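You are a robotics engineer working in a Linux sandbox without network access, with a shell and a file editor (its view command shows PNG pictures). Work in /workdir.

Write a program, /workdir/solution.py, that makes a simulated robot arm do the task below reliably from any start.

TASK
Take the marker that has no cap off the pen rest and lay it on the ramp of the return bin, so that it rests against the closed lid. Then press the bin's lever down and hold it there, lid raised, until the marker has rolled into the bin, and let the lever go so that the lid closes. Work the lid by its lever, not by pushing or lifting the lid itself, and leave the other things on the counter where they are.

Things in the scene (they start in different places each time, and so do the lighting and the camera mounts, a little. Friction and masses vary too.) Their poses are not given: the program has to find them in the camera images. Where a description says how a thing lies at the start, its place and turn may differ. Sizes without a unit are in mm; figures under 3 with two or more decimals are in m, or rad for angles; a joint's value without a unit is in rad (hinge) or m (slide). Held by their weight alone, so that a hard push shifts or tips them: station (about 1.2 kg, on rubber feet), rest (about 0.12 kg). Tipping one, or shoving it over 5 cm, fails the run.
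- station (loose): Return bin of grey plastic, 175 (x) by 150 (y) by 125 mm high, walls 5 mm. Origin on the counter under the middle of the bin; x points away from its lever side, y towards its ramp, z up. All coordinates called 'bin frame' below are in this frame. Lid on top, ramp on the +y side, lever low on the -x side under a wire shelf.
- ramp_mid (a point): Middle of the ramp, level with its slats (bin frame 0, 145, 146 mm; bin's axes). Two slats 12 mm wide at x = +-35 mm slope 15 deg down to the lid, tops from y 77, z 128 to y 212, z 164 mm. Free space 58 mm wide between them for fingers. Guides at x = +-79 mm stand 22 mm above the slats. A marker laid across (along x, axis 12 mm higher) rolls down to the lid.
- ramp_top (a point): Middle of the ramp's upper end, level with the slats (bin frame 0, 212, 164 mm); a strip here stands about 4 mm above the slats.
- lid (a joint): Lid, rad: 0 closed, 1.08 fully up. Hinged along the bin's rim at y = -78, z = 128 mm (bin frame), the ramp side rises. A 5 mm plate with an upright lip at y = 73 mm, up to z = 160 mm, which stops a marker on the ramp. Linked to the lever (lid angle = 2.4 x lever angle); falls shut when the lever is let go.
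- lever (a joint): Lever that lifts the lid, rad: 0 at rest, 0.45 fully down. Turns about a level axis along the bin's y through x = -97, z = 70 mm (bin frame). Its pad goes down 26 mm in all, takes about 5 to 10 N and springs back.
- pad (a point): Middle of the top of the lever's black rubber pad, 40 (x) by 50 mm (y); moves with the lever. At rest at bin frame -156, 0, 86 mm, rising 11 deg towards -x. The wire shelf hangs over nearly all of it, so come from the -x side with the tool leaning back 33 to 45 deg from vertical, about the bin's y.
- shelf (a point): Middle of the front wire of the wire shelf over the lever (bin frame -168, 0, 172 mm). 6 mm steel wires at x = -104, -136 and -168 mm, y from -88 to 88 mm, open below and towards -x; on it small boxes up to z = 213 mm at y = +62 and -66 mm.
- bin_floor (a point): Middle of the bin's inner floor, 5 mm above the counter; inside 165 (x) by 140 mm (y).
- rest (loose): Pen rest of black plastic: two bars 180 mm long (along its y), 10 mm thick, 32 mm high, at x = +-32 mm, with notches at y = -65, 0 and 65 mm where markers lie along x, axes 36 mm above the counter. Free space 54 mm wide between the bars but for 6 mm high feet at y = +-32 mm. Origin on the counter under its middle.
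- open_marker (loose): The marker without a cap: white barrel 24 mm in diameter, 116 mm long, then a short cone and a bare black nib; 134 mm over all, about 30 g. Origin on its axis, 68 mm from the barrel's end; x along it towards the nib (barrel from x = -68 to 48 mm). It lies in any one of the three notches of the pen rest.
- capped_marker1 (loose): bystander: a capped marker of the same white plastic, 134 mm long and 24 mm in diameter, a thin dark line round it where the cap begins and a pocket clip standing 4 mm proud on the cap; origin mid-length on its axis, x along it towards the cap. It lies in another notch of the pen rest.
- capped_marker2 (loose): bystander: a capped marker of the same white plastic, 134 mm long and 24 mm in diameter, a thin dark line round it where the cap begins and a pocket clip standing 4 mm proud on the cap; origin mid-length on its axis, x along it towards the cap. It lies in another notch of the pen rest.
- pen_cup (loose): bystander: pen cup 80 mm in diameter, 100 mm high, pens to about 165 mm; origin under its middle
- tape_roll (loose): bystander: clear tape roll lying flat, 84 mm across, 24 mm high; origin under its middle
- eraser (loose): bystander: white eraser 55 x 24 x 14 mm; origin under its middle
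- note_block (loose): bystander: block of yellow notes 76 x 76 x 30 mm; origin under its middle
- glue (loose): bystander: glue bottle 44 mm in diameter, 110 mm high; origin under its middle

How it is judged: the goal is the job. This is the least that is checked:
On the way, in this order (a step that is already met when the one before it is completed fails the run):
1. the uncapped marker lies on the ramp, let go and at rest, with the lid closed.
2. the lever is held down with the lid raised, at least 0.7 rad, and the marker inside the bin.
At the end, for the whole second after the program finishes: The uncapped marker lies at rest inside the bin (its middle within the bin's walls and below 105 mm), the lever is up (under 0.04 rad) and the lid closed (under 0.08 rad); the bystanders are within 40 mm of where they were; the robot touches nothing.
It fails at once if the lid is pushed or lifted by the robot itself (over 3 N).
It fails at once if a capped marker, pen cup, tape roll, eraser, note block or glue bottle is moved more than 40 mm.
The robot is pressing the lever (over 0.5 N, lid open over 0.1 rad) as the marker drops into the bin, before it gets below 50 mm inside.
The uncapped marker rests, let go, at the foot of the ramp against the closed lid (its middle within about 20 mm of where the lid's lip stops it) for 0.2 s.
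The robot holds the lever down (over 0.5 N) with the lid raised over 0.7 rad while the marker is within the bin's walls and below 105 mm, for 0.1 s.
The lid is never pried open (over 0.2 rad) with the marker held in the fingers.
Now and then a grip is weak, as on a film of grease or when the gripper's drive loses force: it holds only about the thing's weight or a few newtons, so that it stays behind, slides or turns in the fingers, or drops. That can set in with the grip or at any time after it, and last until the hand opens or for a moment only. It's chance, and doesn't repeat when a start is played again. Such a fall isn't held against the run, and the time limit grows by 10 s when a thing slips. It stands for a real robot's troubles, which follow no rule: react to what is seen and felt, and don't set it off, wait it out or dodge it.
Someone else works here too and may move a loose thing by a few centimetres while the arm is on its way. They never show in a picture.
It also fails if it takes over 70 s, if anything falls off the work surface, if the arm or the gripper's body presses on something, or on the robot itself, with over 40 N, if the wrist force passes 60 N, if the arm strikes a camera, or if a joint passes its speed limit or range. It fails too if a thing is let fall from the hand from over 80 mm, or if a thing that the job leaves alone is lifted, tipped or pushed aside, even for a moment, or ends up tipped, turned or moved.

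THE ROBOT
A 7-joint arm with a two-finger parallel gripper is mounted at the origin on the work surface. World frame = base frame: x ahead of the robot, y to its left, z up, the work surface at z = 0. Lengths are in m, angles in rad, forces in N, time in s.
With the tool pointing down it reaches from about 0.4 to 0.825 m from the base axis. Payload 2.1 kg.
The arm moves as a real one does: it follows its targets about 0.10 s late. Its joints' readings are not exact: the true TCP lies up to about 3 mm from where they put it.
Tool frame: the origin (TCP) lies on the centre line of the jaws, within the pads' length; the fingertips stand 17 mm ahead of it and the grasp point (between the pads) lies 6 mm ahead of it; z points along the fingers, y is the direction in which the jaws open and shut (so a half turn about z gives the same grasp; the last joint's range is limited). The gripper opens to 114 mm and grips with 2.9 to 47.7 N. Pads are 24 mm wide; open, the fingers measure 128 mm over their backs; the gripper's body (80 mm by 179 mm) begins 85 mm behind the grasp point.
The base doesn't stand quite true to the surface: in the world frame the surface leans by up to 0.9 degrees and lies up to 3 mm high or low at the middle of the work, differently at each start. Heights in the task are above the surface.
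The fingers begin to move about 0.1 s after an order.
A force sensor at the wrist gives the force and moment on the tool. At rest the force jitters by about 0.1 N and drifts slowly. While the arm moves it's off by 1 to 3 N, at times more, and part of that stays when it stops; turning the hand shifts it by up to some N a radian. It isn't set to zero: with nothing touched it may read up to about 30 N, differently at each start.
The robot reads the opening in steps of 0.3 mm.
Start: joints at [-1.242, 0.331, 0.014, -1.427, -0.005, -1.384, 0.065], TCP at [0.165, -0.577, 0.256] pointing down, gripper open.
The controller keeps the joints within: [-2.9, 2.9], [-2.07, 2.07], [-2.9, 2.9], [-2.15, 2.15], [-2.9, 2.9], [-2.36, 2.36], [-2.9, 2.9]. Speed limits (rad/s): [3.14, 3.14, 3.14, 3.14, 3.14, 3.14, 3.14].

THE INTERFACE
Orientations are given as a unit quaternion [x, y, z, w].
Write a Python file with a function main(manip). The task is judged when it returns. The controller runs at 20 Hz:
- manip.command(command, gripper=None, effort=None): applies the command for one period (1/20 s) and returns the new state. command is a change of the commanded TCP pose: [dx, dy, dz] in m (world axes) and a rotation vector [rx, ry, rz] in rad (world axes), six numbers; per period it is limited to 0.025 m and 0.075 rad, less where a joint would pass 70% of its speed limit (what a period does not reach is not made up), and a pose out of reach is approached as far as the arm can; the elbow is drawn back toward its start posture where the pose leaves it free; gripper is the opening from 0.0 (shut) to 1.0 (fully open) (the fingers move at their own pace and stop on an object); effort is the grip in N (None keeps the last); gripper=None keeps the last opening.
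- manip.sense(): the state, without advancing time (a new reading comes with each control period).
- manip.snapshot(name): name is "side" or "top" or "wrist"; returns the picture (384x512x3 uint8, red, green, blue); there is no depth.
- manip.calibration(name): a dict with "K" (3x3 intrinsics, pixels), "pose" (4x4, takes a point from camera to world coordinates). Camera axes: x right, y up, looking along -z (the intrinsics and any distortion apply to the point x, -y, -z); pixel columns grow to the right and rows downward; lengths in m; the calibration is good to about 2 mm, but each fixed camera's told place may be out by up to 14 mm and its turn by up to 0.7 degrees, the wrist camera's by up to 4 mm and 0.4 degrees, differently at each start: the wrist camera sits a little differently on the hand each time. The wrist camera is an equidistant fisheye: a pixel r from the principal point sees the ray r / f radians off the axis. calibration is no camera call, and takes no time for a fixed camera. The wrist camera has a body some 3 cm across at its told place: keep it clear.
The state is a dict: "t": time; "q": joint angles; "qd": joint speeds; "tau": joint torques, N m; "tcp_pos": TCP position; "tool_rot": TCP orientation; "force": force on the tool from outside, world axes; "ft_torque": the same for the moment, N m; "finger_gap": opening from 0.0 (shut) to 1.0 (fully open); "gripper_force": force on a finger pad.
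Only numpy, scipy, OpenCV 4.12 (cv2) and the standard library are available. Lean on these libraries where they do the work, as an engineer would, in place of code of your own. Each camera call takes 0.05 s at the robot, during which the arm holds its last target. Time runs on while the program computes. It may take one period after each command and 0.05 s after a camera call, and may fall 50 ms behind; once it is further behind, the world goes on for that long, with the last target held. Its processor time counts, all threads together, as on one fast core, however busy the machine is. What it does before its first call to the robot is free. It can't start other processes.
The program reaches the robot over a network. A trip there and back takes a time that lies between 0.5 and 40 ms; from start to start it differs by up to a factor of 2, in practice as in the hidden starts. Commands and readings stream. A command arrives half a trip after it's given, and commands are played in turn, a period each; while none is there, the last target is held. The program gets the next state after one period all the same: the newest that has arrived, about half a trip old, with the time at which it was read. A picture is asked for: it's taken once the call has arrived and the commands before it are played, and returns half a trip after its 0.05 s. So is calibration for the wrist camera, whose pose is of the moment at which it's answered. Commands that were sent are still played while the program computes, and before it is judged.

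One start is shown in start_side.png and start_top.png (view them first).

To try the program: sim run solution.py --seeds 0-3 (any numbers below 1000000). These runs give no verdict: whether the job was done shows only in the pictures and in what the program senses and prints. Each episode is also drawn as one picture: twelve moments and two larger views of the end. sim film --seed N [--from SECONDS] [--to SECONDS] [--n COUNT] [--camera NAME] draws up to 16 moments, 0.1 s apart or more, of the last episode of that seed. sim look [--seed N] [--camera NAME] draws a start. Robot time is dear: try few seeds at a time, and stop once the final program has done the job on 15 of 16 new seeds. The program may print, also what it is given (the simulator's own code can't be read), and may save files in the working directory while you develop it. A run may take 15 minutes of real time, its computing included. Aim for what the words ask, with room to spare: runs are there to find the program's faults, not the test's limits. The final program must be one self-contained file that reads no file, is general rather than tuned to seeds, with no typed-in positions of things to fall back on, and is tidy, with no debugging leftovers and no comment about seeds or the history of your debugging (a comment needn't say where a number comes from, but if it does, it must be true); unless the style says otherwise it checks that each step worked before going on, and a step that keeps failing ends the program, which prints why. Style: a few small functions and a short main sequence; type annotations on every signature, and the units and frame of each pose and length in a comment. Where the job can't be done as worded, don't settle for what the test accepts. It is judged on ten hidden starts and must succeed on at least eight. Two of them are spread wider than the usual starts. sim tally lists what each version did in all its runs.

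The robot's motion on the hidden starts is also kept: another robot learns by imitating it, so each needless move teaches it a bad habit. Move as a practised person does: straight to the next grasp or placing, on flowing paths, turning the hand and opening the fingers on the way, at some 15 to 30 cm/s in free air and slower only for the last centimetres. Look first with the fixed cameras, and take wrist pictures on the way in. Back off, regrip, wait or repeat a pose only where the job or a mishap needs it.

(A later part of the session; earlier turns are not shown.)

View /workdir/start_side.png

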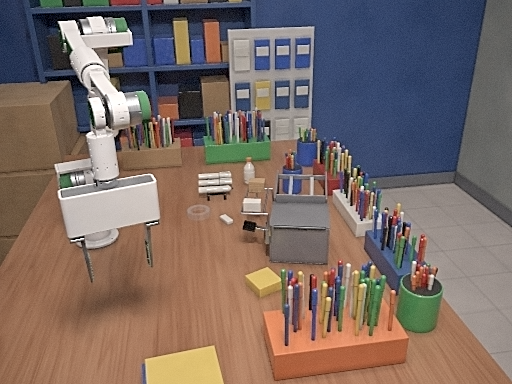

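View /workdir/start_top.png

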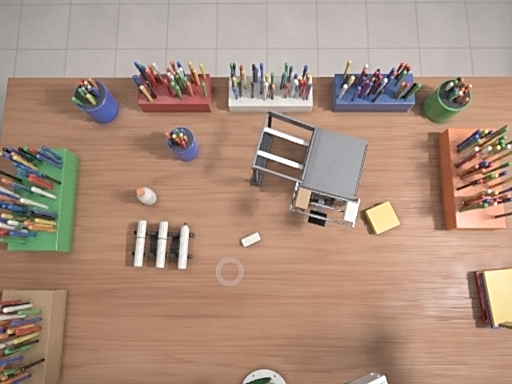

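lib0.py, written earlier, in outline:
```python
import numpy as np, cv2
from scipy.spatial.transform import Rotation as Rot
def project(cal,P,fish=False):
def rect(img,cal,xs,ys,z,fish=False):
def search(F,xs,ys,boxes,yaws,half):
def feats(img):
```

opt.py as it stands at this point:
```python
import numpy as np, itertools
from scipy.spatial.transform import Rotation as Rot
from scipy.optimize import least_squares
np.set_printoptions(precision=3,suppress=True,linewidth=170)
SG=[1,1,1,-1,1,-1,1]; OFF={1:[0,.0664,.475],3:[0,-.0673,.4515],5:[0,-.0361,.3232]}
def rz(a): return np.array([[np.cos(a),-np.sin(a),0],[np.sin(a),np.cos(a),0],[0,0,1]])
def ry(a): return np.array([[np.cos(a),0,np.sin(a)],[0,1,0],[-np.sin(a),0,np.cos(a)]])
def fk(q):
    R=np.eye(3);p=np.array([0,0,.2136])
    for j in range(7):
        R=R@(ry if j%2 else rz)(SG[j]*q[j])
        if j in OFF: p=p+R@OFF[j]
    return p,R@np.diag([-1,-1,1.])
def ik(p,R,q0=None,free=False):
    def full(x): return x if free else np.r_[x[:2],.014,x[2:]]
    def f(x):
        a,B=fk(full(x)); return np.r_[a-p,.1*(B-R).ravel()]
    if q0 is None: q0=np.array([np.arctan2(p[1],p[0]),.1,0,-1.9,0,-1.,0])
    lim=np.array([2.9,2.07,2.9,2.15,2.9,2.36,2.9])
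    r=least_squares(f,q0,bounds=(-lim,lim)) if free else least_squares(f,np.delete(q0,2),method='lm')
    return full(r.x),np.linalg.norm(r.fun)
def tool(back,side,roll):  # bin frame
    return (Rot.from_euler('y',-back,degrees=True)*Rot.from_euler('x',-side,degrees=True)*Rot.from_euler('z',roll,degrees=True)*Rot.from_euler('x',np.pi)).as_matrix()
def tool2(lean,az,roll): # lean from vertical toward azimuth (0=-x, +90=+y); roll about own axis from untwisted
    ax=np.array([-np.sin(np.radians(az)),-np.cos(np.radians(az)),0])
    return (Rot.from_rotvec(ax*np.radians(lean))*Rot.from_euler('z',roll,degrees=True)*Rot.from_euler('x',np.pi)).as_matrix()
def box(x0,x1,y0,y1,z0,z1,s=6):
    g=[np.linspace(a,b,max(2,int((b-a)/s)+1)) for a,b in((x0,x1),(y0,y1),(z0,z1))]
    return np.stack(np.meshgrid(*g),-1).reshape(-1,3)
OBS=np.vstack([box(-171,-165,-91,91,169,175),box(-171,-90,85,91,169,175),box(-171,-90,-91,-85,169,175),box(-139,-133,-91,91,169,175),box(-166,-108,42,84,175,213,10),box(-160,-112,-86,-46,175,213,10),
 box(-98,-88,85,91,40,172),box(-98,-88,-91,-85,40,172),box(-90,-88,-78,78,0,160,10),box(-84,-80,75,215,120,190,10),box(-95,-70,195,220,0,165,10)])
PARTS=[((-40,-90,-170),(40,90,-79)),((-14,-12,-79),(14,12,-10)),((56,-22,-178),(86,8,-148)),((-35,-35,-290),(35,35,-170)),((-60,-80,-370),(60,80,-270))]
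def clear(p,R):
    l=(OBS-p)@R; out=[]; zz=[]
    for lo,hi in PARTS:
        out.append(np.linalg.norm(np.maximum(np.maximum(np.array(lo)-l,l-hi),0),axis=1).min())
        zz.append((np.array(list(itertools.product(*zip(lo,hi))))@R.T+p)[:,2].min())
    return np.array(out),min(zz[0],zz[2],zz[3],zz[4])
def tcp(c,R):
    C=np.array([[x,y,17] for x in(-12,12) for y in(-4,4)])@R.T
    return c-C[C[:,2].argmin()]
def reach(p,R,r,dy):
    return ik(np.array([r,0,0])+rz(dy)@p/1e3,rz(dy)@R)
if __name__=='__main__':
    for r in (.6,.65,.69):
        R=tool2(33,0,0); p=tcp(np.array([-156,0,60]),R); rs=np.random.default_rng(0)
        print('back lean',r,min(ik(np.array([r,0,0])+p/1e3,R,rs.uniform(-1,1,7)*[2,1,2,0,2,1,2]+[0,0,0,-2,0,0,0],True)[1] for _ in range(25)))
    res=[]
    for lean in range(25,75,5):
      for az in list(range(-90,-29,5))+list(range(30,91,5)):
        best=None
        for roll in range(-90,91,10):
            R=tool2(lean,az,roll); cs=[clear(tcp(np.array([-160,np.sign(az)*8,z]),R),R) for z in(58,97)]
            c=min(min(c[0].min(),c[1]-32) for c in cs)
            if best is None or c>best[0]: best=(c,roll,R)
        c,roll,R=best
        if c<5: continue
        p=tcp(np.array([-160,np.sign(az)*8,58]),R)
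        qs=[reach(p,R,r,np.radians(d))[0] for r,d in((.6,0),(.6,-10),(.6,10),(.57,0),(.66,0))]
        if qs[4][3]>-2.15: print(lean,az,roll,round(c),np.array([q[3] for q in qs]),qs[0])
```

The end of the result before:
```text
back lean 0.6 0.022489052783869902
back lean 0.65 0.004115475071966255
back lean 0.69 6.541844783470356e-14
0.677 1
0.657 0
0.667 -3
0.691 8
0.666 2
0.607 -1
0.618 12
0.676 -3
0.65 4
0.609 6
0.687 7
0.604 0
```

```bash
cd /workdir; sed -i 's/if c<5: continue/if c<0: continue/; s/if qs\[4\]\[3\]>-2.15: print/if qs[4][3]>-2.3: print/' opt.py; python3 opt.py; python3 -c "
from opt import *
R=tool2(60,-70,0);print(R)
for roll in range(-90,91,30):
  R=tool2(60,-70,roll);print(roll,[clear(tcp(np.array([-160,-8,z]),R),R) for z in (58,97)])"
```

```text
back lean 0.6 0.022489052783869902
back lean 0.65 0.004115475071966255
back lean 0.69 6.541844783470356e-14
25 -90 -90 0 [-2.009 -2.076 -1.931 -2.077 -1.868] [-0.253  0.255  0.014 -2.009  0.491 -1.044  1.045]
25 -85 -90 0 [-2.019 -2.086 -1.939 -2.086 -1.878] [-0.256  0.246  0.014 -2.019  0.511 -1.011  1.024]
25 -80 -90 0 [-2.047 -2.114 -1.966 -2.113 -1.908] [-0.26   0.224  0.014 -2.047  0.531 -0.975  0.999]
25 -75 -90 0 [-2.075 -2.141 -1.994 -2.14  -1.938] [-0.262  0.201  0.014 -2.075  0.549 -0.936  0.977]
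25 -70 -90 0 [-2.103 -2.169 -2.022 -2.167 -1.968] [-0.261  0.178  0.014 -2.103  0.565 -0.896  0.957]
25 -65 -90 0 [-2.131 -2.195 -2.05  -2.195 -1.998] [-0.257  0.155  0.014 -2.131  0.579 -0.855  0.942]
25 -60 -90 0 [-2.159 -2.221 -2.079 -2.222 -2.027] [-0.25   0.132  0.014 -2.159  0.59  -0.812  0.931]
25 -55 -90 0 [-2.186 -2.245 -2.107 -2.248 -2.055] [-0.24   0.109  0.014 -2.186  0.597 -0.768  0.925]
25 -50 -90 0 [-2.212 -2.269 -2.135 -2.274 -2.082] [-0.226  0.086  0.014 -2.212  0.599 -0.722  0.927]
25 -45 -90 0 [-2.237 -2.291 -2.162 -2.299 -2.109] [-0.207  0.064  0.014 -2.237  0.594 -0.675  0.938]
25 -40 -90 0 [-2.262 -2.313 -2.189 -2.323 -2.134] [-0.185  0.043  0.014 -2.262  0.581 -0.627  0.959]
25 -35 -90 0 [-2.285 -2.333 -2.215 -2.346 -2.157] [-0.158  0.024  0.014 -2.285  0.558 -0.578  0.994]
25 -30 -90 0 [-2.307 -2.353 -2.241 -2.368 -2.18 ] [-0.126  0.006  0.014 -2.307  0.52  -0.53   1.046]
25 30 -90 0 [-2.395 -2.335 -2.418 -2.456 -2.266] [ 0.288  0.006  0.014 -2.395 -0.66  -0.531  2.413]
25 35 -90 0 [-2.377 -2.31  -2.409 -2.438 -2.247] [ 0.311  0.024  0.014 -2.377 -0.673 -0.578  2.437]
25 40 -90 0 [-2.355 -2.283 -2.397 -2.417 -2.225] [ 0.332  0.043  0.014 -2.355 -0.676 -0.625  2.449]
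25 45 -90 0 [-2.332 -2.254 -2.381 -2.393 -2.201] [ 0.349  0.064  0.014 -2.332 -0.67  -0.671  2.451]
25 50 -90 0 [-2.306 -2.225 -2.361 -2.368 -2.174] [ 0.363  0.086  0.014 -2.306 -0.659 -0.717  2.445]
25 55 -90 0 [-2.278 -2.194 -2.339 -2.341 -2.146] [ 0.373  0.109  0.014 -2.278 -0.643 -0.761  2.433]
25 60 -90 0 [-2.25  -2.163 -2.315 -2.313 -2.117] [ 0.38   0.132  0.014 -2.25  -0.624 -0.804  2.415]
25 65 -90 0 [-2.22  -2.132 -2.289 -2.284 -2.086] [ 0.384  0.155  0.014 -2.22  -0.603 -0.845  2.393]
25 70 -90 0 [-2.19  -2.101 -2.261 -2.254 -2.054] [ 0.385  0.178  0.014 -2.19  -0.58  -0.886  2.368]
25 75 -90 0 [-2.159 -2.069 -2.232 -2.224 -2.021] [ 0.384  0.201  0.014 -2.159 -0.556 -0.925  2.34 ]
25 80 -90 0 [-2.128 -2.038 -2.202 -2.193 -1.988] [ 0.38   0.224  0.014 -2.128 -0.531 -0.962  2.31 ]
25 85 -90 0 [-2.096 -2.008 -2.171 -2.163 -1.955] [ 0.374  0.246  0.014 -2.096 -0.505 -0.998  2.279]
25 90 -90 0 [-2.084 -1.995 -2.159 -2.151 -1.942] [ 0.372  0.255  0.014 -2.084 -0.478 -1.031  2.253]
30 -90 -90 0 [-1.993 -2.073 -1.902 -2.06  -1.852] [-0.312  0.29   0.014 -1.993  0.562 -1.097  0.95 ]
30 -85 -90 0 [-2.007 -2.088 -1.915 -2.073 -1.867] [-0.316  0.279  0.014 -2.007  0.589 -1.061  0.921]
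30 -80 -90 0 [-2.04  -2.121 -1.947 -2.105 -1.903] [-0.324  0.253  0.014 -2.04   0.616 -1.02   0.886]
30 -75 -90 0 [-2.073 -2.154 -1.979 -2.138 -1.938] [-0.328  0.227  0.014 -2.073  0.642 -0.978  0.852]
30 -70 -90 0 [-2.107 -2.186 -2.012 -2.17  -1.974] [-0.33   0.201  0.014 -2.107  0.667 -0.934  0.821]
30 -65 -90 0 [-2.14  -2.217 -2.045 -2.202 -2.008] [-0.329  0.174  0.014 -2.14   0.691 -0.888  0.793]
30 -60 -90 0 [-2.172 -2.248 -2.079 -2.234 -2.043] [-0.324  0.147  0.014 -2.172  0.713 -0.84   0.769]
30 -55 -90 0 [-2.204 -2.277 -2.112 -2.265 -2.076] [-0.315  0.12   0.014 -2.204  0.732 -0.79   0.749]
30 -50 -90 0 [-2.235 -2.304 -2.145 -2.296 -2.108] [-0.302  0.093  0.014 -2.235  0.748 -0.737  0.736]
30 -45 -90 0 [-2.265 -2.33  -2.178 -2.325 -2.139] [-0.283  0.066  0.014 -2.265  0.759 -0.683  0.731]
30 -40 -90 0 [-2.294 -2.354 -2.209 -2.354 -2.168] [-0.26   0.04   0.014 -2.294  0.763 -0.625  0.735]
30 -35 -90 0 [-2.321 -2.378 -2.24  -2.381 -2.196] [-0.23   0.016  0.014 -2.321  0.756 -0.565  0.754]
30 -30 -90 0 [-2.346 -2.401 -2.27  -2.406 -2.222] [-0.193 -0.007  0.014 -2.346  0.735 -0.503  0.791]
30 40 -90 0 [-2.41  -2.32  -2.468 -2.469 -2.283] [ 0.387  0.04   0.014 -2.41  -0.869 -0.624  2.676]
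30 45 -90 0 [-2.38  -2.285 -2.446 -2.439 -2.252] [ 0.408  0.066  0.014 -2.38  -0.841 -0.679  2.658]
30 50 -90 0 [-2.347 -2.249 -2.42  -2.408 -2.219] [ 0.424  0.093  0.014 -2.347 -0.811 -0.732  2.634]
30 55 -90 0 [-2.314 -2.213 -2.392 -2.374 -2.185] [ 0.435  0.12   0.014 -2.314 -0.779 -0.782  2.606]
30 60 -90 0 [-2.279 -2.176 -2.361 -2.34  -2.148] [ 0.442  0.147  0.014 -2.279 -0.745 -0.83   2.573]
30 65 -90 0 [-2.243 -2.138 -2.328 -2.305 -2.111] [ 0.445  0.174  0.014 -2.243 -0.712 -0.877  2.538]
30 70 -90 0 [-2.206 -2.101 -2.294 -2.269 -2.073] [ 0.445  0.201  0.014 -2.206 -0.678 -0.921  2.5  ]
30 75 -90 0 [-2.169 -2.064 -2.259 -2.233 -2.034] [ 0.442  0.227  0.014 -2.169 -0.644 -0.964  2.46 ]
30 80 -90 0 [-2.132 -2.028 -2.223 -2.197 -1.995] [ 0.435  0.253  0.014 -2.132 -0.611 -1.005  2.419]
30 85 -90 0 [-2.095 -1.992 -2.186 -2.161 -1.956] [ 0.427  0.279  0.014 -2.095 -0.578 -1.045  2.377]
30 90 -90 0 [-2.077 -1.974 -2.168 -2.143 -1.936] [ 0.423  0.291  0.014 -2.077 -0.544 -1.082  2.343]
35 -90 -90 0 [-1.975 -2.068 -1.872 -2.042 -1.835] [-0.366  0.332  0.014 -1.975  0.624 -1.154  0.866]
35 -85 -90 0 [-1.994 -2.088 -1.89  -2.06  -1.856] [-0.373  0.317  0.014 -1.994  0.658 -1.115  0.828]
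35 -80 -90 0 [-2.032 -2.126 -1.926 -2.097 -1.896] [-0.384  0.289  0.014 -2.032  0.691 -1.072  0.783]
35 -75 -90 0 [-2.07  -2.164 -1.963 -2.134 -1.937] [-0.392  0.26   0.014 -2.07   0.724 -1.027  0.739]
35 -70 -90 0 [-2.108 -2.201 -2.001 -2.171 -1.977] [-0.397  0.231  0.014 -2.108  0.757 -0.98   0.696]
35 -65 -90 0 [-2.146 -2.237 -2.039 -2.208 -2.017] [-0.399  0.201  0.014 -2.146  0.791 -0.932  0.655]
35 -60 -90 0 [-2.184 -2.273 -2.077 -2.244 -2.057] [-0.397  0.171  0.014 -2.184  0.824 -0.881  0.616]
35 -55 -90 0 [-2.221 -2.306 -2.115 -2.281 -2.095] [-0.391  0.14   0.014 -2.221  0.856 -0.828  0.58 ]
35 -50 -90 0 [-2.257 -2.338 -2.153 -2.316 -2.132] [-0.38   0.11   0.014 -2.257  0.888 -0.772  0.549]
35 -45 -90 0 [-2.292 -2.367 -2.191 -2.35  -2.168] [-0.363  0.079  0.014 -2.292  0.917 -0.712  0.523]
35 -40 -90 0 [-2.324 -2.394 -2.228 -2.383 -2.201] [-0.341  0.049  0.014 -2.324  0.944 -0.649  0.504]
35 -35 -90 0 [-2.355 -2.418 -2.263 -2.414 -2.232] [-0.311  0.02   0.014 -2.355  0.964 -0.582  0.495]
35 -30 -90 0 [-2.384 -2.44  -2.298 -2.443 -2.261] [-0.273 -0.007  0.014 -2.384  0.976 -0.51   0.499]
35 45 -90 0 [-2.422 -2.311 -2.505 -2.48  -2.298] [ 0.466  0.079  0.014 -2.422 -1.001 -0.708  2.859]
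35 50 -90 0 [-2.384 -2.269 -2.473 -2.442 -2.259] [ 0.484  0.11   0.014 -2.384 -0.95  -0.765  2.815]
35 55 -90 0 [-2.344 -2.227 -2.439 -2.403 -2.218] [ 0.495  0.14   0.014 -2.344 -0.9   -0.819  2.769]
35 60 -90 0 [-2.303 -2.184 -2.402 -2.362 -2.176] [ 0.502  0.171  0.014 -2.303 -0.853 -0.87   2.72 ]
35 65 -90 0 [-2.261 -2.141 -2.363 -2.321 -2.132] [ 0.503  0.201  0.014 -2.261 -0.807 -0.919  2.671]
35 70 -90 0 [-2.218 -2.099 -2.323 -2.28  -2.088] [ 0.501  0.231  0.014 -2.218 -0.763 -0.966  2.62 ]
35 75 -90 0 [-2.176 -2.056 -2.281 -2.238 -2.043] [ 0.496  0.26   0.014 -2.176 -0.721 -1.011  2.569]
35 80 -90 0 [-2.133 -2.015 -2.239 -2.197 -1.998] [ 0.487  0.289  0.014 -2.133 -0.68  -1.055  2.517]
35 85 -90 0 [-2.091 -1.974 -2.197 -2.156 -1.953] [ 0.476  0.317  0.014 -2.091 -0.64  -1.097  2.465]
35 90 -90 0 [-2.067 -1.951 -2.173 -2.133 -1.928] [ 0.47   0.332  0.014 -2.067 -0.599 -1.136  2.422]
40 -90 -90 0 [-1.939 -2.044 -1.826 -2.006 -1.798] [-0.409  0.388  0.014 -1.939  0.679 -1.216  0.8  ]
40 -85 -90 0 [-1.98  -2.087 -1.865 -2.046 -1.843] [-0.425  0.36   0.014 -1.98   0.717 -1.172  0.746]
40 -80 -90 0 [-2.023 -2.129 -1.905 -2.087 -1.888] [-0.439  0.33   0.014 -2.023  0.755 -1.128  0.691]
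40 -75 -90 0 [-2.065 -2.172 -1.946 -2.128 -1.934] [-0.45   0.3    0.014 -2.065  0.794 -1.081  0.636]
40 -70 -90 0 [-2.108 -2.214 -1.988 -2.169 -1.979] [-0.459  0.269  0.014 -2.108  0.835 -1.034  0.582]
40 -65 -90 0 [-2.151 -2.256 -2.031 -2.211 -2.024] [-0.465  0.237  0.014 -2.151  0.877 -0.984  0.528]
40 -60 -90 0 [-2.194 -2.296 -2.074 -2.253 -2.069] [-0.467  0.205  0.014 -2.194  0.92  -0.932  0.475]
40 -55 -90 0 [-2.236 -2.334 -2.117 -2.294 -2.112] [-0.464  0.172  0.014 -2.236  0.965 -0.878  0.423]
40 -50 -90 0 [-2.277 -2.371 -2.16  -2.334 -2.154] [-0.457  0.138  0.014 -2.277  1.011 -0.822  0.373]
40 -45 -90 0 [-2.316 -2.404 -2.202 -2.374 -2.195] [-0.444  0.105  0.014 -2.316  1.059 -0.761  0.326]
40 -40 -90 0 [-2.354 -2.435 -2.244 -2.411 -2.233] [-0.424  0.071  0.014 -2.354  1.107 -0.698  0.281]
40 -35 -90 0 [-2.39  -2.461 -2.285 -2.447 -2.268] [-0.398  0.039  0.014 -2.39   1.157 -0.629  0.241]
40 -30 0 2 [-2.4   -2.466 -2.298 -2.457 -2.278] [-0.379  0.023  0.014 -2.4    1.19  -0.567 -1.361]
40 50 -90 0 [-2.414 -2.285 -2.519 -2.471 -2.293] [ 0.542  0.138  0.014 -2.414 -1.07  -0.814  2.981]
40 55 -90 0 [-2.368 -2.237 -2.479 -2.426 -2.246] [ 0.553  0.172  0.014 -2.368 -1.005 -0.868  2.918]
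40 60 -90 0 [-2.322 -2.189 -2.436 -2.38  -2.198] [ 0.558  0.205  0.014 -2.322 -0.944 -0.92   2.855]
40 65 -90 0 [-2.274 -2.141 -2.392 -2.333 -2.149] [ 0.558  0.237  0.014 -2.274 -0.888 -0.969  2.792]
40 70 -90 0 [-2.227 -2.093 -2.346 -2.287 -2.099] [ 0.554  0.269  0.014 -2.227 -0.835 -1.017  2.729]
40 75 -90 0 [-2.179 -2.046 -2.299 -2.24  -2.048] [ 0.546  0.3    0.014 -2.179 -0.785 -1.063  2.666]
40 80 -90 0 [-2.131 -2.    -2.251 -2.194 -1.998] [ 0.534  0.33   0.014 -2.131 -0.738 -1.108  2.605]
40 85 -90 0 [-2.084 -1.955 -2.204 -2.148 -1.948] [ 0.52   0.36   0.014 -2.084 -0.693 -1.152  2.544]
40 90 -90 0 [-2.055 -1.927 -2.174 -2.12  -1.917] [ 0.512  0.377  0.014 -2.055 -0.647 -1.193  2.493]
45 -90 -90 0 [-1.938 -2.054 -1.813 -2.004 -1.798] [-0.459  0.426  0.014 -1.938  0.725 -1.274  0.726]
45 -85 -90 0 [-1.965 -2.083 -1.839 -2.03  -1.828] [-0.471  0.407  0.014 -1.965  0.768 -1.232  0.672]
45 -80 -90 0 [-2.012 -2.131 -1.883 -2.075 -1.878] [-0.489  0.377  0.014 -2.012  0.81  -1.186  0.609]
45 -75 -90 0 [-2.059 -2.178 -1.928 -2.12  -1.929] [-0.504  0.346  0.014 -2.059  0.855 -1.14   0.544]
45 -70 -90 0 [-2.106 -2.225 -1.974 -2.166 -1.979] [-0.517  0.314  0.014 -2.106  0.901 -1.091  0.479]
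45 -65 -90 0 [-2.153 -2.271 -2.021 -2.212 -2.029] [-0.526  0.281  0.014 -2.153  0.95  -1.042  0.413]
45 -60 -90 0 [-2.201 -2.317 -2.068 -2.258 -2.078] [-0.532  0.247  0.014 -2.201  1.002 -0.991  0.346]
45 -55 -90 0 [-2.247 -2.36  -2.116 -2.304 -2.127] [-0.534  0.213  0.014 -2.247  1.056 -0.938  0.28 ]
45 -50 -90 0 [-2.293 -2.402 -2.164 -2.35  -2.174] [-0.531  0.178  0.014 -2.293  1.115 -0.883  0.213]
45 -45 -90 0 [-2.338 -2.441 -2.211 -2.394 -2.219] [-0.522  0.143  0.014 -2.338  1.177 -0.826  0.146]
45 -40 -90 0 [-2.381 -2.477 -2.258 -2.437 -2.263] [-0.507  0.108  0.014 -2.381  1.245 -0.765  0.078]
45 -35 -10 2 [-2.396 -2.489 -2.273 -2.452 -2.277] [-0.501  0.093  0.014 -2.396  1.301 -0.711 -1.381]
45 55 -90 0 [-2.388 -2.243 -2.512 -2.443 -2.268] [ 0.608  0.213  0.014 -2.388 -1.09  -0.927  3.053]
45 60 -90 0 [-2.336 -2.19  -2.465 -2.392 -2.215] [ 0.612  0.247  0.014 -2.336 -1.019 -0.977  2.976]
45 65 -90 0 [-2.284 -2.137 -2.415 -2.341 -2.161] [ 0.609  0.281  0.014 -2.284 -0.954 -1.025  2.901]
45 70 -90 0 [-2.231 -2.085 -2.364 -2.289 -2.106] [ 0.602  0.314  0.014 -2.231 -0.895 -1.073  2.827]
45 75 -90 0 [-2.178 -2.034 -2.312 -2.238 -2.05 ] [ 0.591  0.346  0.014 -2.178 -0.839 -1.119  2.754]
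45 80 -90 0 [-2.126 -1.983 -2.259 -2.188 -1.995] [ 0.577  0.377  0.014 -2.126 -0.787 -1.165  2.683]
45 85 -90 0 [-2.075 -1.934 -2.207 -2.138 -1.94 ] [ 0.56   0.407  0.014 -2.075 -0.738 -1.209  2.614]
45 90 -90 0 [-2.042 -1.902 -2.173 -2.106 -1.904] [ 0.55   0.426  0.014 -2.042 -0.687 -1.251  2.555]
50 -90 -90 0 [-1.918 -2.045 -1.783 -1.983 -1.779] [-0.498  0.479  0.014 -1.918  0.765 -1.335  0.668]
50 -85 -90 0 [-1.949 -2.078 -1.813 -2.013 -1.813] [-0.513  0.459  0.014 -1.949  0.812 -1.293  0.607]
50 -80 -90 0 [-1.999 -2.129 -1.86  -2.062 -1.867] [-0.534  0.428  0.014 -1.999  0.857 -1.247  0.535]
50 -75 -90 0 [-2.05  -2.181 -1.909 -2.111 -1.922] [-0.552  0.396  0.014 -2.05   0.906 -1.2    0.462]
50 -70 -90 0 [-2.102 -2.232 -1.959 -2.16  -1.976] [-0.568  0.364  0.014 -2.102  0.956 -1.152  0.387]
50 -65 -90 0 [-2.153 -2.284 -2.01  -2.211 -2.031] [-0.582  0.331  0.014 -2.153  1.01  -1.104  0.31 ]
50 -60 -90 0 [-2.205 -2.334 -2.061 -2.261 -2.085] [-0.592  0.298  0.014 -2.205  1.068 -1.055  0.231]
50 -55 -90 0 [-2.256 -2.383 -2.113 -2.311 -2.138] [-0.598  0.263  0.014 -2.256  1.13  -1.005  0.151]
50 -50 -90 0 [-2.307 -2.431 -2.165 -2.362 -2.19 ] [-0.6    0.229  0.014 -2.307  1.198 -0.953  0.069]
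50 -45 -90 0 [-2.357 -2.476 -2.216 -2.411 -2.241] [-0.596  0.194  0.014 -2.357  1.272 -0.9   -0.016]
50 -40 -10 3 [-2.377 -2.495 -2.237 -2.431 -2.262] [-0.597  0.179  0.014 -2.377  1.338 -0.852 -1.491]
50 55 -90 0 [-2.401 -2.245 -2.539 -2.455 -2.285] [ 0.66   0.263  0.014 -2.401 -1.157 -0.993  3.174]
50 60 -90 0 [-2.345 -2.188 -2.487 -2.399 -2.227] [ 0.661  0.298  0.014 -2.345 -1.079 -1.039  3.085]
50 65 -90 0 [-2.288 -2.131 -2.432 -2.344 -2.168] [ 0.656  0.331  0.014 -2.288 -1.008 -1.086  2.998]
50 70 -90 0 [-2.231 -2.075 -2.376 -2.288 -2.109] [ 0.646  0.364  0.014 -2.231 -0.943 -1.132  2.914]
50 75 -90 0 [-2.175 -2.02  -2.32  -2.233 -2.049] [ 0.632  0.396  0.014 -2.175 -0.883 -1.178  2.832]
50 80 -90 0 [-2.119 -1.965 -2.263 -2.179 -1.989] [ 0.615  0.428  0.014 -2.119 -0.828 -1.223  2.753]
50 85 -90 0 [-2.063 -1.912 -2.206 -2.125 -1.93 ] [ 0.596  0.459  0.014 -2.063 -0.776 -1.268  2.676]
50 90 -90 0 [-2.026 -1.877 -2.168 -2.09  -1.89 ] [ 0.583  0.479  0.014 -2.026 -0.722 -1.31   2.61 ]
55 -90 -90 0 [-1.897 -2.033 -1.754 -1.962 -1.759] [-0.532  0.533  0.014 -1.897  0.801 -1.397  0.616]
55 -85 -90 0 [-1.932 -2.07  -1.787 -1.995 -1.797] [-0.549  0.513  0.014 -1.932  0.85  -1.354  0.549]
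55 -80 -90 0 [-1.985 -2.125 -1.837 -2.047 -1.855] [-0.573  0.482  0.014 -1.985  0.898 -1.308  0.47 ]
55 -75 -90 0 [-2.04  -2.181 -1.89  -2.099 -1.913] [-0.595  0.451  0.014 -2.04   0.948 -1.262  0.388]
55 -70 -90 0 [-2.095 -2.236 -1.943 -2.152 -1.972] [-0.614  0.42   0.014 -2.095  1.002 -1.215  0.304]
55 -65 -90 0 [-2.15  -2.292 -1.997 -2.206 -2.03 ] [-0.631  0.388  0.014 -2.15   1.06  -1.169  0.217]
55 -60 -90 0 [-2.206 -2.347 -2.052 -2.26  -2.088] [-0.645  0.355  0.014 -2.206  1.122 -1.122  0.128]
55 -55 -90 0 [-2.261 -2.401 -2.107 -2.315 -2.146] [-0.655  0.322  0.014 -2.261  1.189 -1.075  0.035]
55 -50 -90 0 [-2.316 -2.454 -2.163 -2.369 -2.203] [-0.662  0.289  0.014 -2.316  1.263 -1.028 -0.06 ]
55 -45 -10 2 [-2.342 -2.479 -2.188 -2.394 -2.229] [-0.669  0.277  0.014 -2.342  1.333 -0.985 -1.546]
55 -40 -10 8 [-2.396 -2.529 -2.243 -2.448 -2.284] [-0.666  0.242  0.014 -2.396  1.419 -0.939 -1.646]
55 55 -90 0 [-2.41  -2.243 -2.401 -2.461 -2.297] [ 0.708  0.322  0.014 -2.41  -1.209 -1.062  3.283]
55 60 -90 0 [-2.35  -2.182 -2.502 -2.402 -2.235] [ 0.705  0.355  0.014 -2.35  -1.126 -1.105  3.183]
55 65 -90 0 [-2.289 -2.122 -2.444 -2.343 -2.172] [ 0.697  0.388  0.014 -2.289 -1.051 -1.149  3.087]
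55 70 -90 0 [-2.228 -2.062 -2.384 -2.284 -2.108] [ 0.685  0.42   0.014 -2.228 -0.982 -1.193  2.993]
55 75 -90 0 [-2.168 -2.004 -2.323 -2.225 -2.045] [ 0.668  0.451  0.014 -2.168 -0.92  -1.238  2.903]
55 80 -90 0 [-2.108 -1.946 -2.263 -2.168 -1.981] [ 0.649  0.482  0.014 -2.108 -0.862 -1.282  2.816]
55 85 -90 0 [-2.05  -1.89  -2.202 -2.111 -1.918] [ 0.627  0.513  0.014 -2.05  -0.808 -1.327  2.732]
55 90 -90 0 [-2.009 -1.852 -2.16  -2.072 -1.874] [ 0.612  0.534  0.014 -2.009 -0.751 -1.37   2.66 ]
60 -90 -90 0 [-1.876 -2.02  -1.725 -1.94  -1.738] [-0.561  0.59   0.014 -1.876  0.832 -1.459  0.57 ]
60 -85 -90 0 [-1.913 -2.059 -1.76  -1.976 -1.779] [-0.581  0.57   0.014 -1.913  0.884 -1.416  0.497]
60 -80 -90 0 [-1.97  -2.118 -1.814 -2.03  -1.84 ] [-0.607  0.54   0.014 -1.97   0.933 -1.37   0.411]
60 -75 -90 0 [-2.027 -2.177 -1.869 -2.086 -1.902] [-0.631  0.51   0.014 -2.027  0.985 -1.325  0.322]
60 -70 -90 0 [-2.085 -2.236 -1.925 -2.142 -1.964] [-0.654  0.48   0.014 -2.085  1.04  -1.279  0.23 ]
60 -65 -90 0 [-2.144 -2.295 -1.982 -2.199 -2.026] [-0.674  0.449  0.014 -2.144  1.1   -1.234  0.134]
60 -60 -90 0 [-2.203 -2.354 -2.04  -2.256 -2.088] [-0.692  0.419  0.014 -2.203  1.164 -1.19   0.035]
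60 -55 -90 0 [-2.262 -2.413 -2.099 -2.314 -2.15 ] [-0.706  0.388  0.014 -2.262  1.235 -1.147 -0.068]
60 -50 -90 0 [-2.321 -2.471 -2.158 -2.372 -2.211] [-0.716  0.359  0.014 -2.321  1.312 -1.105 -0.176]
60 -45 0 4 [-2.354 -2.504 -2.19  -2.404 -2.245] [-0.724  0.342  0.014 -2.354  1.388 -1.067 -1.844]
60 50 -90 0 [-2.321 -2.301 -2.471 -2.372 -2.211] [ 0.696  0.359  0.014 -2.321  1.829  1.116  0.179]
60 60 -90 0 [-2.349 -2.174 -2.354 -2.4   -2.238] [ 0.745  0.419  0.014 -2.349 -1.16  -1.173  3.271]
60 65 -90 0 [-2.286 -2.11  -2.449 -2.338 -2.171] [ 0.734  0.449  0.014 -2.286 -1.083 -1.213  3.166]
60 70 -90 0 [-2.222 -2.048 -2.386 -2.276 -2.104] [ 0.719  0.48   0.014 -2.222 -1.013 -1.256  3.064]
60 75 -90 0 [-2.159 -1.987 -2.322 -2.215 -2.037] [ 0.7    0.51   0.014 -2.159 -0.949 -1.299  2.966]
60 80 -90 0 [-2.096 -1.926 -2.258 -2.154 -1.971] [ 0.678  0.54   0.014 -2.096 -0.89  -1.343  2.872]
60 85 -90 0 [-2.034 -1.867 -2.195 -2.095 -1.904] [ 0.654  0.57   0.014 -2.034 -0.835 -1.387  2.782]
60 90 -90 0 [-1.991 -1.826 -2.15  -2.053 -1.857] [ 0.637  0.59   0.014 -1.991 -0.777 -1.429  2.704]
65 -90 -90 0 [-1.854 -2.005 -1.697 -1.918 -1.716] [-0.586  0.649  0.014 -1.854  0.861 -1.52   0.53 ]
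65 -85 -90 0 [-1.894 -2.047 -1.734 -1.956 -1.761] [-0.607  0.628  0.014 -1.894  0.913 -1.478  0.451]
65 -80 -90 0 [-1.953 -2.108 -1.79  -2.013 -1.825] [-0.636  0.6    0.014 -1.953  0.963 -1.432  0.358]
65 -75 -90 0 [-2.013 -2.17  -1.848 -2.07  -1.889] [-0.662  0.571  0.014 -2.013  1.015 -1.388  0.262]
65 -70 -90 0 [-2.073 -2.232 -1.907 -2.129 -1.954] [-0.688  0.543  0.014 -2.073  1.071 -1.344  0.163]
65 -65 -90 0 [-2.135 -2.294 -1.966 -2.188 -2.02 ] [-0.711  0.515  0.014 -2.135  1.132 -1.301  0.059]
65 -60 -90 0 [-2.196 -2.356 -2.027 -2.248 -2.085] [-0.731  0.487  0.014 -2.196  1.197 -1.259 -0.049]
65 -55 -90 0 [-2.258 -2.418 -2.088 -2.308 -2.149] [-0.749  0.461  0.014 -2.258  1.269 -1.22  -0.162]
65 -50 20 2 [-2.304 -2.464 -2.133 -2.353 -2.197] [-0.761  0.44   0.014 -2.304  1.344 -1.184 -2.187]
65 -45 20 6 [-2.366 -2.525 -2.195 -2.571 -2.26 ] [-0.772  0.414  0.014 -2.366  1.429 -1.15  -2.307]
65 55 -90 0 [-2.258 -2.228 -2.418 -2.308 -2.149] [ 0.729  0.461  0.014 -2.258  1.871  1.233  0.166]
65 60 -90 0 [-2.345 -2.162 -2.356 -2.394 -2.236] [ 0.779  0.487  0.014 -2.345 -1.185 -1.241  3.351]
65 65 -90 0 [-2.278 -2.097 -2.294 -2.329 -2.167] [ 0.766  0.515  0.014 -2.278 -1.108 -1.279  3.238]
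65 70 -90 0 [-2.212 -2.032 -2.383 -2.265 -2.097] [ 0.748  0.543  0.014 -2.212 -1.038 -1.319  3.129]
65 75 -90 0 [-2.147 -1.968 -2.317 -2.201 -2.027] [ 0.726  0.571  0.014 -2.147 -0.974 -1.36   3.024]
65 80 -90 0 [-2.082 -1.906 -2.251 -2.139 -1.958] [ 0.702  0.6    0.014 -2.082 -0.914 -1.404  2.923]
65 85 -90 0 [-2.018 -1.844 -2.185 -2.077 -1.889] [ 0.676  0.628  0.014 -2.018 -0.859 -1.448  2.827]
65 90 -90 0 [-1.971 -1.8   -2.137 -2.033 -1.839] [ 0.657  0.649  0.014 -1.971 -0.8   -1.489  2.744]
70 -90 -90 0 [-1.831 -1.988 -1.669 -1.895 -1.694] [-0.606  0.708  0.014 -1.831  0.887 -1.582  0.493]
70 -85 -90 0 [-1.873 -2.032 -1.709 -1.935 -1.741] [-0.629  0.689  0.014 -1.873  0.94  -1.539  0.409]
70 -80 -90 0 [-1.934 -2.095 -1.767 -1.993 -1.808] [-0.659  0.662  0.014 -1.934  0.989 -1.495  0.311]
70 -75 -90 0 [-1.996 -2.159 -1.826 -2.053 -1.875] [-0.688  0.635  0.014 -1.996  1.042 -1.451  0.209]
70 -70 -90 0 [-2.059 -2.223 -1.887 -2.113 -1.942] [-0.715  0.609  0.014 -2.059  1.097 -1.409  0.102]
70 -65 -90 0 [-2.122 -2.288 -1.948 -2.174 -2.01 ] [-0.741  0.583  0.014 -2.122  1.158 -1.368 -0.009]
70 -60 40 0 [-2.18  -2.346 -2.004 -2.23  -2.07 ] [-0.762  0.561  0.014 -2.18   1.223 -1.33  -2.388]
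70 -55 40 2 [-2.244 -2.411 -2.068 -2.292 -2.138] [-0.783  0.538  0.014 -2.244  1.294 -1.294 -2.509]
70 -50 30 6 [-2.303 -2.47  -2.127 -2.505 -2.199] [-0.8    0.518  0.014 -2.303  1.37  -1.262 -2.456]
70 -45 30 10 [-2.368 -2.69  -2.191 -2.571 -2.266] [-0.814  0.498  0.014 -2.368  1.455 -1.233 -2.587]
70 55 -40 2 [-2.397 -2.21  -2.57  -2.443 -2.294] [ 0.817  0.538  0.014 -2.397 -1.288 -1.28   2.671]
70 60 -80 0 [-2.331 -2.144 -2.347 -2.378 -2.225] [ 0.806  0.561  0.014 -2.331 -1.203 -1.311  3.245]
70 65 -90 0 [-2.267 -2.081 -2.288 -2.317 -2.159] [ 0.792  0.583  0.014 -2.267 -1.126 -1.344  3.303]
70 70 -90 0 [-2.2   -2.015 -2.223 -2.251 -2.087] [ 0.772  0.609  0.014 -2.2   -1.057 -1.382  3.187]
70 75 -90 0 [-2.132 -1.949 -2.308 -2.186 -2.015] [ 0.748  0.635  0.014 -2.132 -0.993 -1.423  3.076]
70 80 -90 0 [-2.065 -1.884 -2.239 -2.121 -1.943] [ 0.722  0.662  0.014 -2.065 -0.934 -1.465  2.97 ]
70 85 -90 0 [-1.999 -1.821 -2.172 -2.058 -1.872] [ 0.694  0.689  0.014 -1.999 -0.88  -1.508  2.868]
70 90 -90 0 [-1.951 -1.775 -2.122 -2.012 -1.82 ] [ 0.674  0.708  0.014 -1.951 -0.82  -1.549  2.78 ]
[[ 0.942  0.161  0.296]
 [-0.161 -0.558  0.814]
 [ 0.296 -0.814 -0.5  ]]
-90 [(array([  0.   ,  37.701,  98.228,  57.811, 146.406]), np.float64(57.7406255077795)), (array([  0.   ,   4.676,  82.168,  66.109, 165.524]), np.float64(96.7406255077795))]
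-60 [(array([  0.   ,  43.671,  80.81 ,  60.716, 146.237]), np.float64(33.3596292791316)), (array([  0.   ,  13.785,  72.527,  70.88 , 165.524]), np.float64(72.35962927913161))]
-30 [(array([  0.   ,  50.746,  60.642,  62.36 , 146.98 ]), np.float64(28.44256172303774)), (array([  0.   ,  14.937,  62.548,  71.443, 165.524]), np.float64(67.44256172303774))]
0 [(array([  0.   ,  42.379,  48.256,  58.857, 146.024]), np.float64(27.719851687625223)), (array([  0.   ,   4.314,  53.268,  66.585, 165.524]), np.float64(66.71985168762522))]
30 [(array([  1.927,  37.727,  29.026,  58.719, 147.374]), np.float64(39.55075511779768)), (array([  0.   ,   3.867,  43.568,  68.231, 165.524]), np.float64(78.55075511779768))]
60 [(array([  5.546,  41.775,  24.759,  59.785, 148.824]), np.float64(69.18668005181419)), (array([  0.   ,   3.45 ,  44.943,  68.648, 165.524]), np.float64(108.18668005181419))]
90 [(array([  0.   ,  37.701,  47.258,  57.811, 146.406]), np.float64(57.7406255077795)), (array([  0.   ,   4.676,  58.364,  66.109, 165.524]), np.float64(96.7406255077795))]
```

```bash
cd /workdir; cat > ov.py <<'E'
import pickle,cv2,numpy as np,itertools
from lib0 import *
tiles=[]
def tile(im,c,s,half=50,f=6):
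    R=Rot.from_quat(s['tool_rot']).as_matrix(); p=s['tcp_pos']
    u=project(c,p+R@[0,0,-.1]); x0,y0=int(u[0])-half,int(u[1])-half
    M=np.array([[f,0,-f*x0],[0,f,-f*y0]],float); o=cv2.warpAffine(im[:,:,::-1],M,(2*half*f,)*2,flags=cv2.INTER_CUBIC); raw=o.copy()
    g=s['finger_gap']*57
    for lo,hi in [((-40,-89.5,-170),(40,89.5,-79)),((-12,g,-79),(12,g+7,17)),((-12,-g-7,-79),(12,-g,17))]:
        C=np.array(list(itertools.product(*zip(lo,hi))))/1e3; U=(project(c,C@R.T+p)-[x0,y0])*f
        for i in range(8):
            for k in (1,2,4):
                if not i&k: cv2.line(o,tuple(U[i].astype(int).tolist()),tuple(U[i|k].astype(int).tolist()),(0,0,255),1)
    return o
for s in (0,6):
    L,I,b,r=pickle.load(open(f'd/v{s}.pkl','rb'))
    for k in (11,-1,-2): tiles.append(tile(I[k][1],I[k][2],I[k][3]))
cv2.imwrite('pics/z.png',np.vstack([np.hstack(tiles[:3]),np.hstack(tiles[3:])]))
E
python3 ov.py
```

View /workdir/pics/z.png

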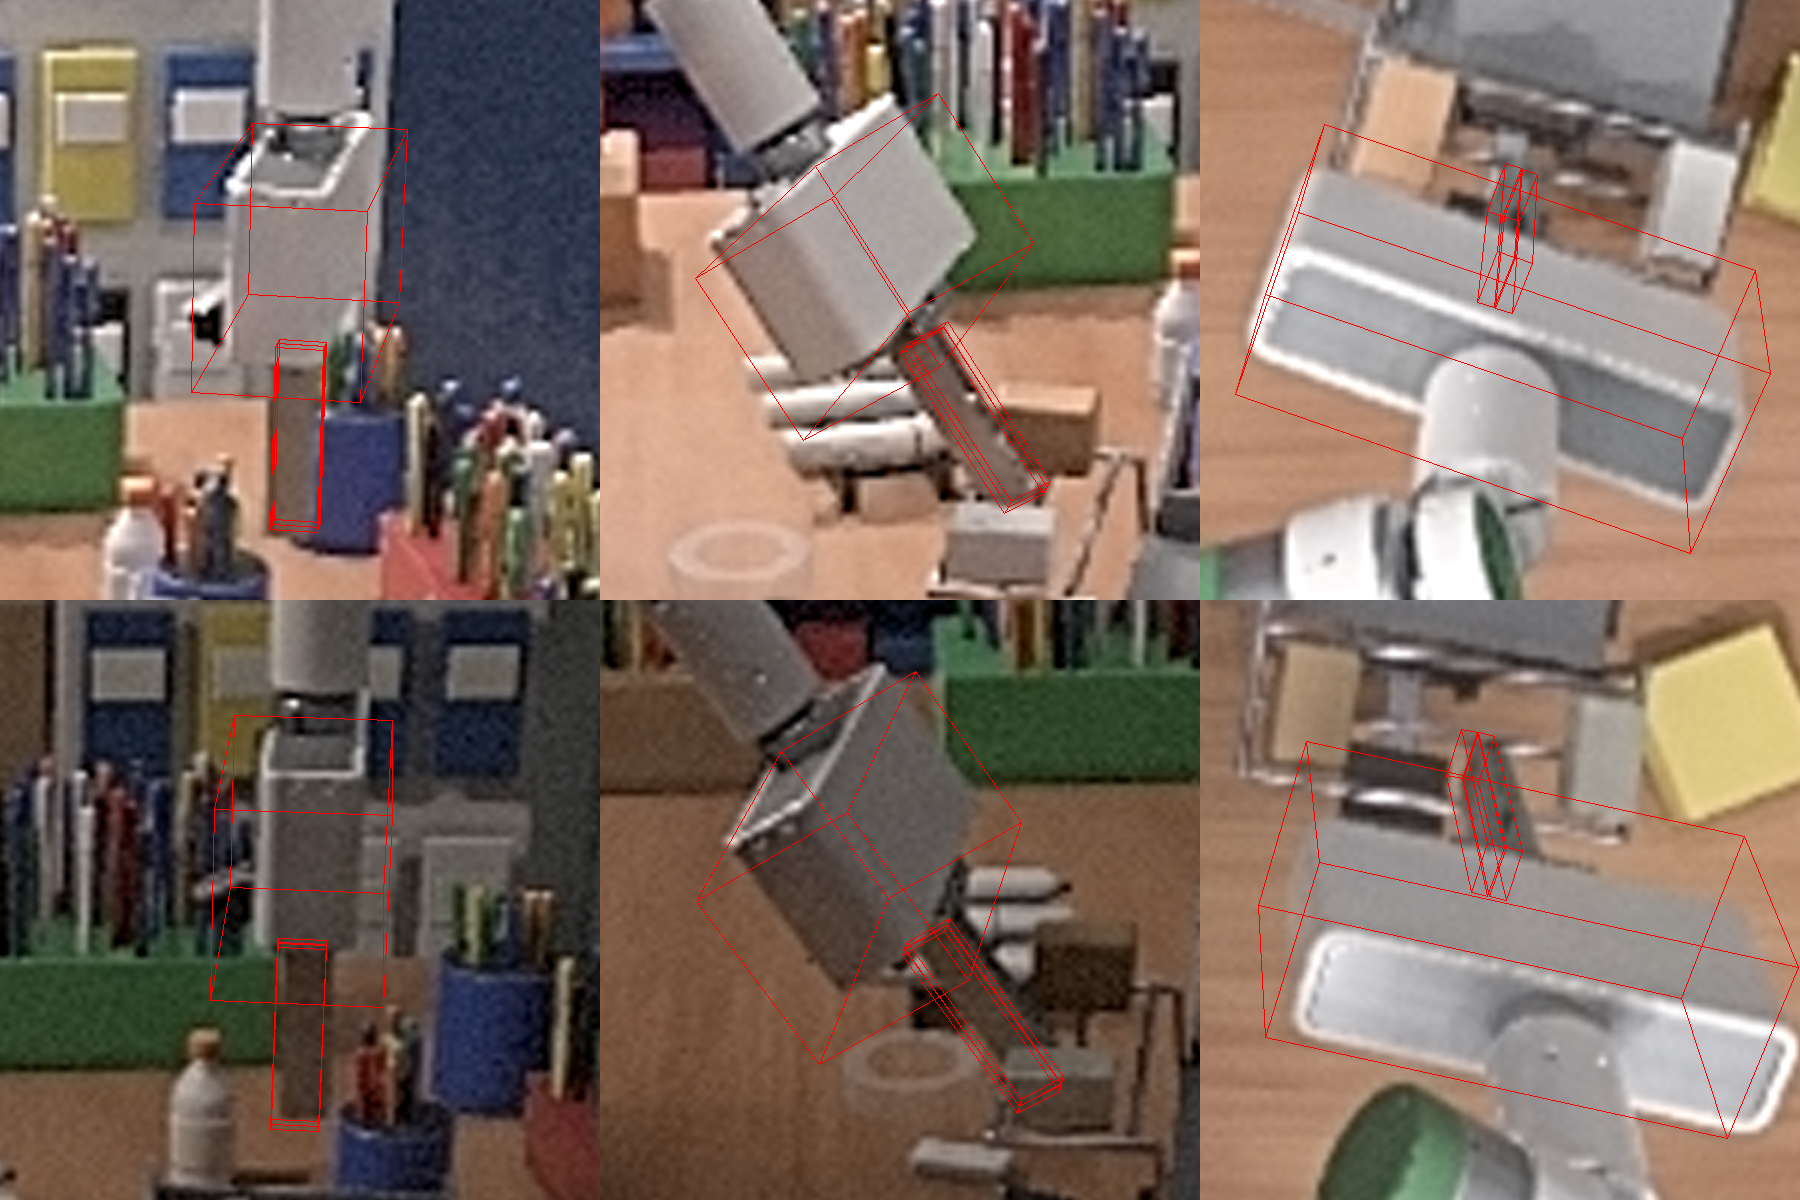

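```bash
cd /workdir; cat > opt2.py <<'E'
from opt import *
import opt,sys
from scipy.optimize import differential_evolution
from multiprocessing import Pool
def parts(model,g):
    b=[((-40,-90,-178),(40,90,-79))] if model==0 else [((-26,-90,-178),(26,90,-90)),((-20,-g-32,-90),(20,g+32,-79))]
    return b+[((-12,g,-79),(12,g+9,-10)),((-12,-g-9,-79),(12,-g,-10)),((56,-22,-178),(86,8,-148)),((-30,-30,-290),(30,30,-178))]
def ev(x,model,r,dy,full=False):
    lean,az,roll,g,cy=x; R=tool2(lean,az,roll); cl=[];zl=[]
    side=1 if R[2,1]>0 else -1
    C=np.array([[a,side*(g+b),17] for a in(-12,12) for b in((0,4) if g>3 else (-4,4))])@R.T; off=C[C[:,2].argmin()]
    for z in (59,93):
        p=np.array([-162,cy,z])-off; l=(OBS-p)@R
        for lo,hi in parts(model,g):
            d=np.maximum(np.array(lo)-l,l-hi); cl.append((np.linalg.norm(np.maximum(d,0),axis=1)+np.minimum(d.max(1),0)).min())
            zl.append((np.array(list(itertools.product(*zip(lo,hi))))@R.T+p)[:,2].min())
        zl.append((p+R@[0,-side*g,17])[2]-8)
        if z==59: q=reach(p,R,r,np.radians(dy))[0]
    c=min(min(cl),min(zl)-28)
    if full: return min(cl),min(zl),q
    return -c+500*max(0,-2.11-q[3])
def job(a):
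    model,r,dy,gm=a
    o=differential_evolution(ev,[(10,88),(-90,0),(-90,120),(0,gm),(-15,5)],args=(model,r,dy),popsize=10,maxiter=35,seed=0,polish=False)
    return a,o.x.round(),ev(o.x,model,r,dy,True)
if __name__=='__main__':
    for o in Pool(4).imap(job,[(m,r,dy,gm) for m in(0,1) for gm in (.1,57) for r,dy in((.58,-3),(.61,0),(.66,0))]): print(*o,flush=True)
E
OMP_NUM_THREADS=1 python3 opt2.py
```

```text
(0, 0.58, -3, 0.1) [ 82. -74.  74.   0. -15.] (np.float64(16.346349723091777), np.float64(44.58523229923923), array([-0.785,  0.763,  0.014, -2.051,  1.101, -1.568, -2.843]))
(0, 0.61, 0, 0.1) [ 81. -61.  62.   0. -15.] (np.float64(17.830640456023655), np.float64(45.61576158199771), array([-0.8  ,  0.736,  0.014, -2.096,  1.247, -1.497, -2.852]))
(0, 0.66, 0, 0.1) [ 80. -54.  54.   0. -15.] (np.float64(20.37238574100693), np.float64(47.78022125558074), array([-0.75 ,  0.72 ,  0.014, -2.108,  1.407, -1.432, -2.828]))
(0, 0.58, -3, 57) [ 82. -70.  70.  24. -14.] (np.float64(16.725331159861703), np.float64(44.32958159689186), array([-0.786,  0.767,  0.014, -2.038,  1.165, -1.553, -2.824]))
(0, 0.61, 0, 57) [ 81. -56.  56.  32. -14.] (np.float64(18.670813843470064), np.float64(46.90409978904668), array([-0.809,  0.731,  0.014, -2.099,  1.322, -1.47 , -2.833]))
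(0, 0.66, 0, 57) [ 79. -51.  51.  20. -15.] (np.float64(21.285469854201796), np.float64(48.261950045295755), array([-0.753,  0.712,  0.014, -2.109,  1.448, -1.409, -2.81 ]))
(1, 0.58, -3, 0.1) [ 81. -73.  73.   0. -14.] (np.float64(33.01510720710173), np.float64(61.00117443044851), array([-0.79 ,  0.75 ,  0.014, -2.067,  1.111, -1.552, -2.842]))
(1, 0.61, 0, 0.1) [ 81. -61.  61.   0. -14.] (np.float64(34.58466665076699), np.float64(61.9658007993291), array([-0.799,  0.737,  0.014, -2.095,  1.246, -1.498, -2.842]))
(1, 0.66, 0, 0.1) [ 80. -56.  55.   0. -15.] (np.float64(35.259848709183856), np.float64(62.874569934858854), array([-0.745,  0.714,  0.014, -2.104,  1.38 , -1.433, -2.798]))
(1, 0.58, -3, 57) [ 81. -75.  75.   5. -15.] (np.float64(32.74573187782733), np.float64(60.96786968465298), array([-0.771,  0.761,  0.014, -2.025,  1.098, -1.569, -2.814]))
(1, 0.61, 0, 57) [ 80. -60.  60.  20. -15.] (np.float64(34.41538557992764), np.float64(62.39829584752584), array([-0.796,  0.734,  0.014, -2.078,  1.268, -1.487, -2.814]))
(1, 0.66, 0, 57) [ 80. -56.  55.   0. -14.] (np.float64(35.029230403216836), np.float64(62.85462367445545), array([-0.744,  0.719,  0.014, -2.102,  1.38 , -1.438, -2.807]))
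```

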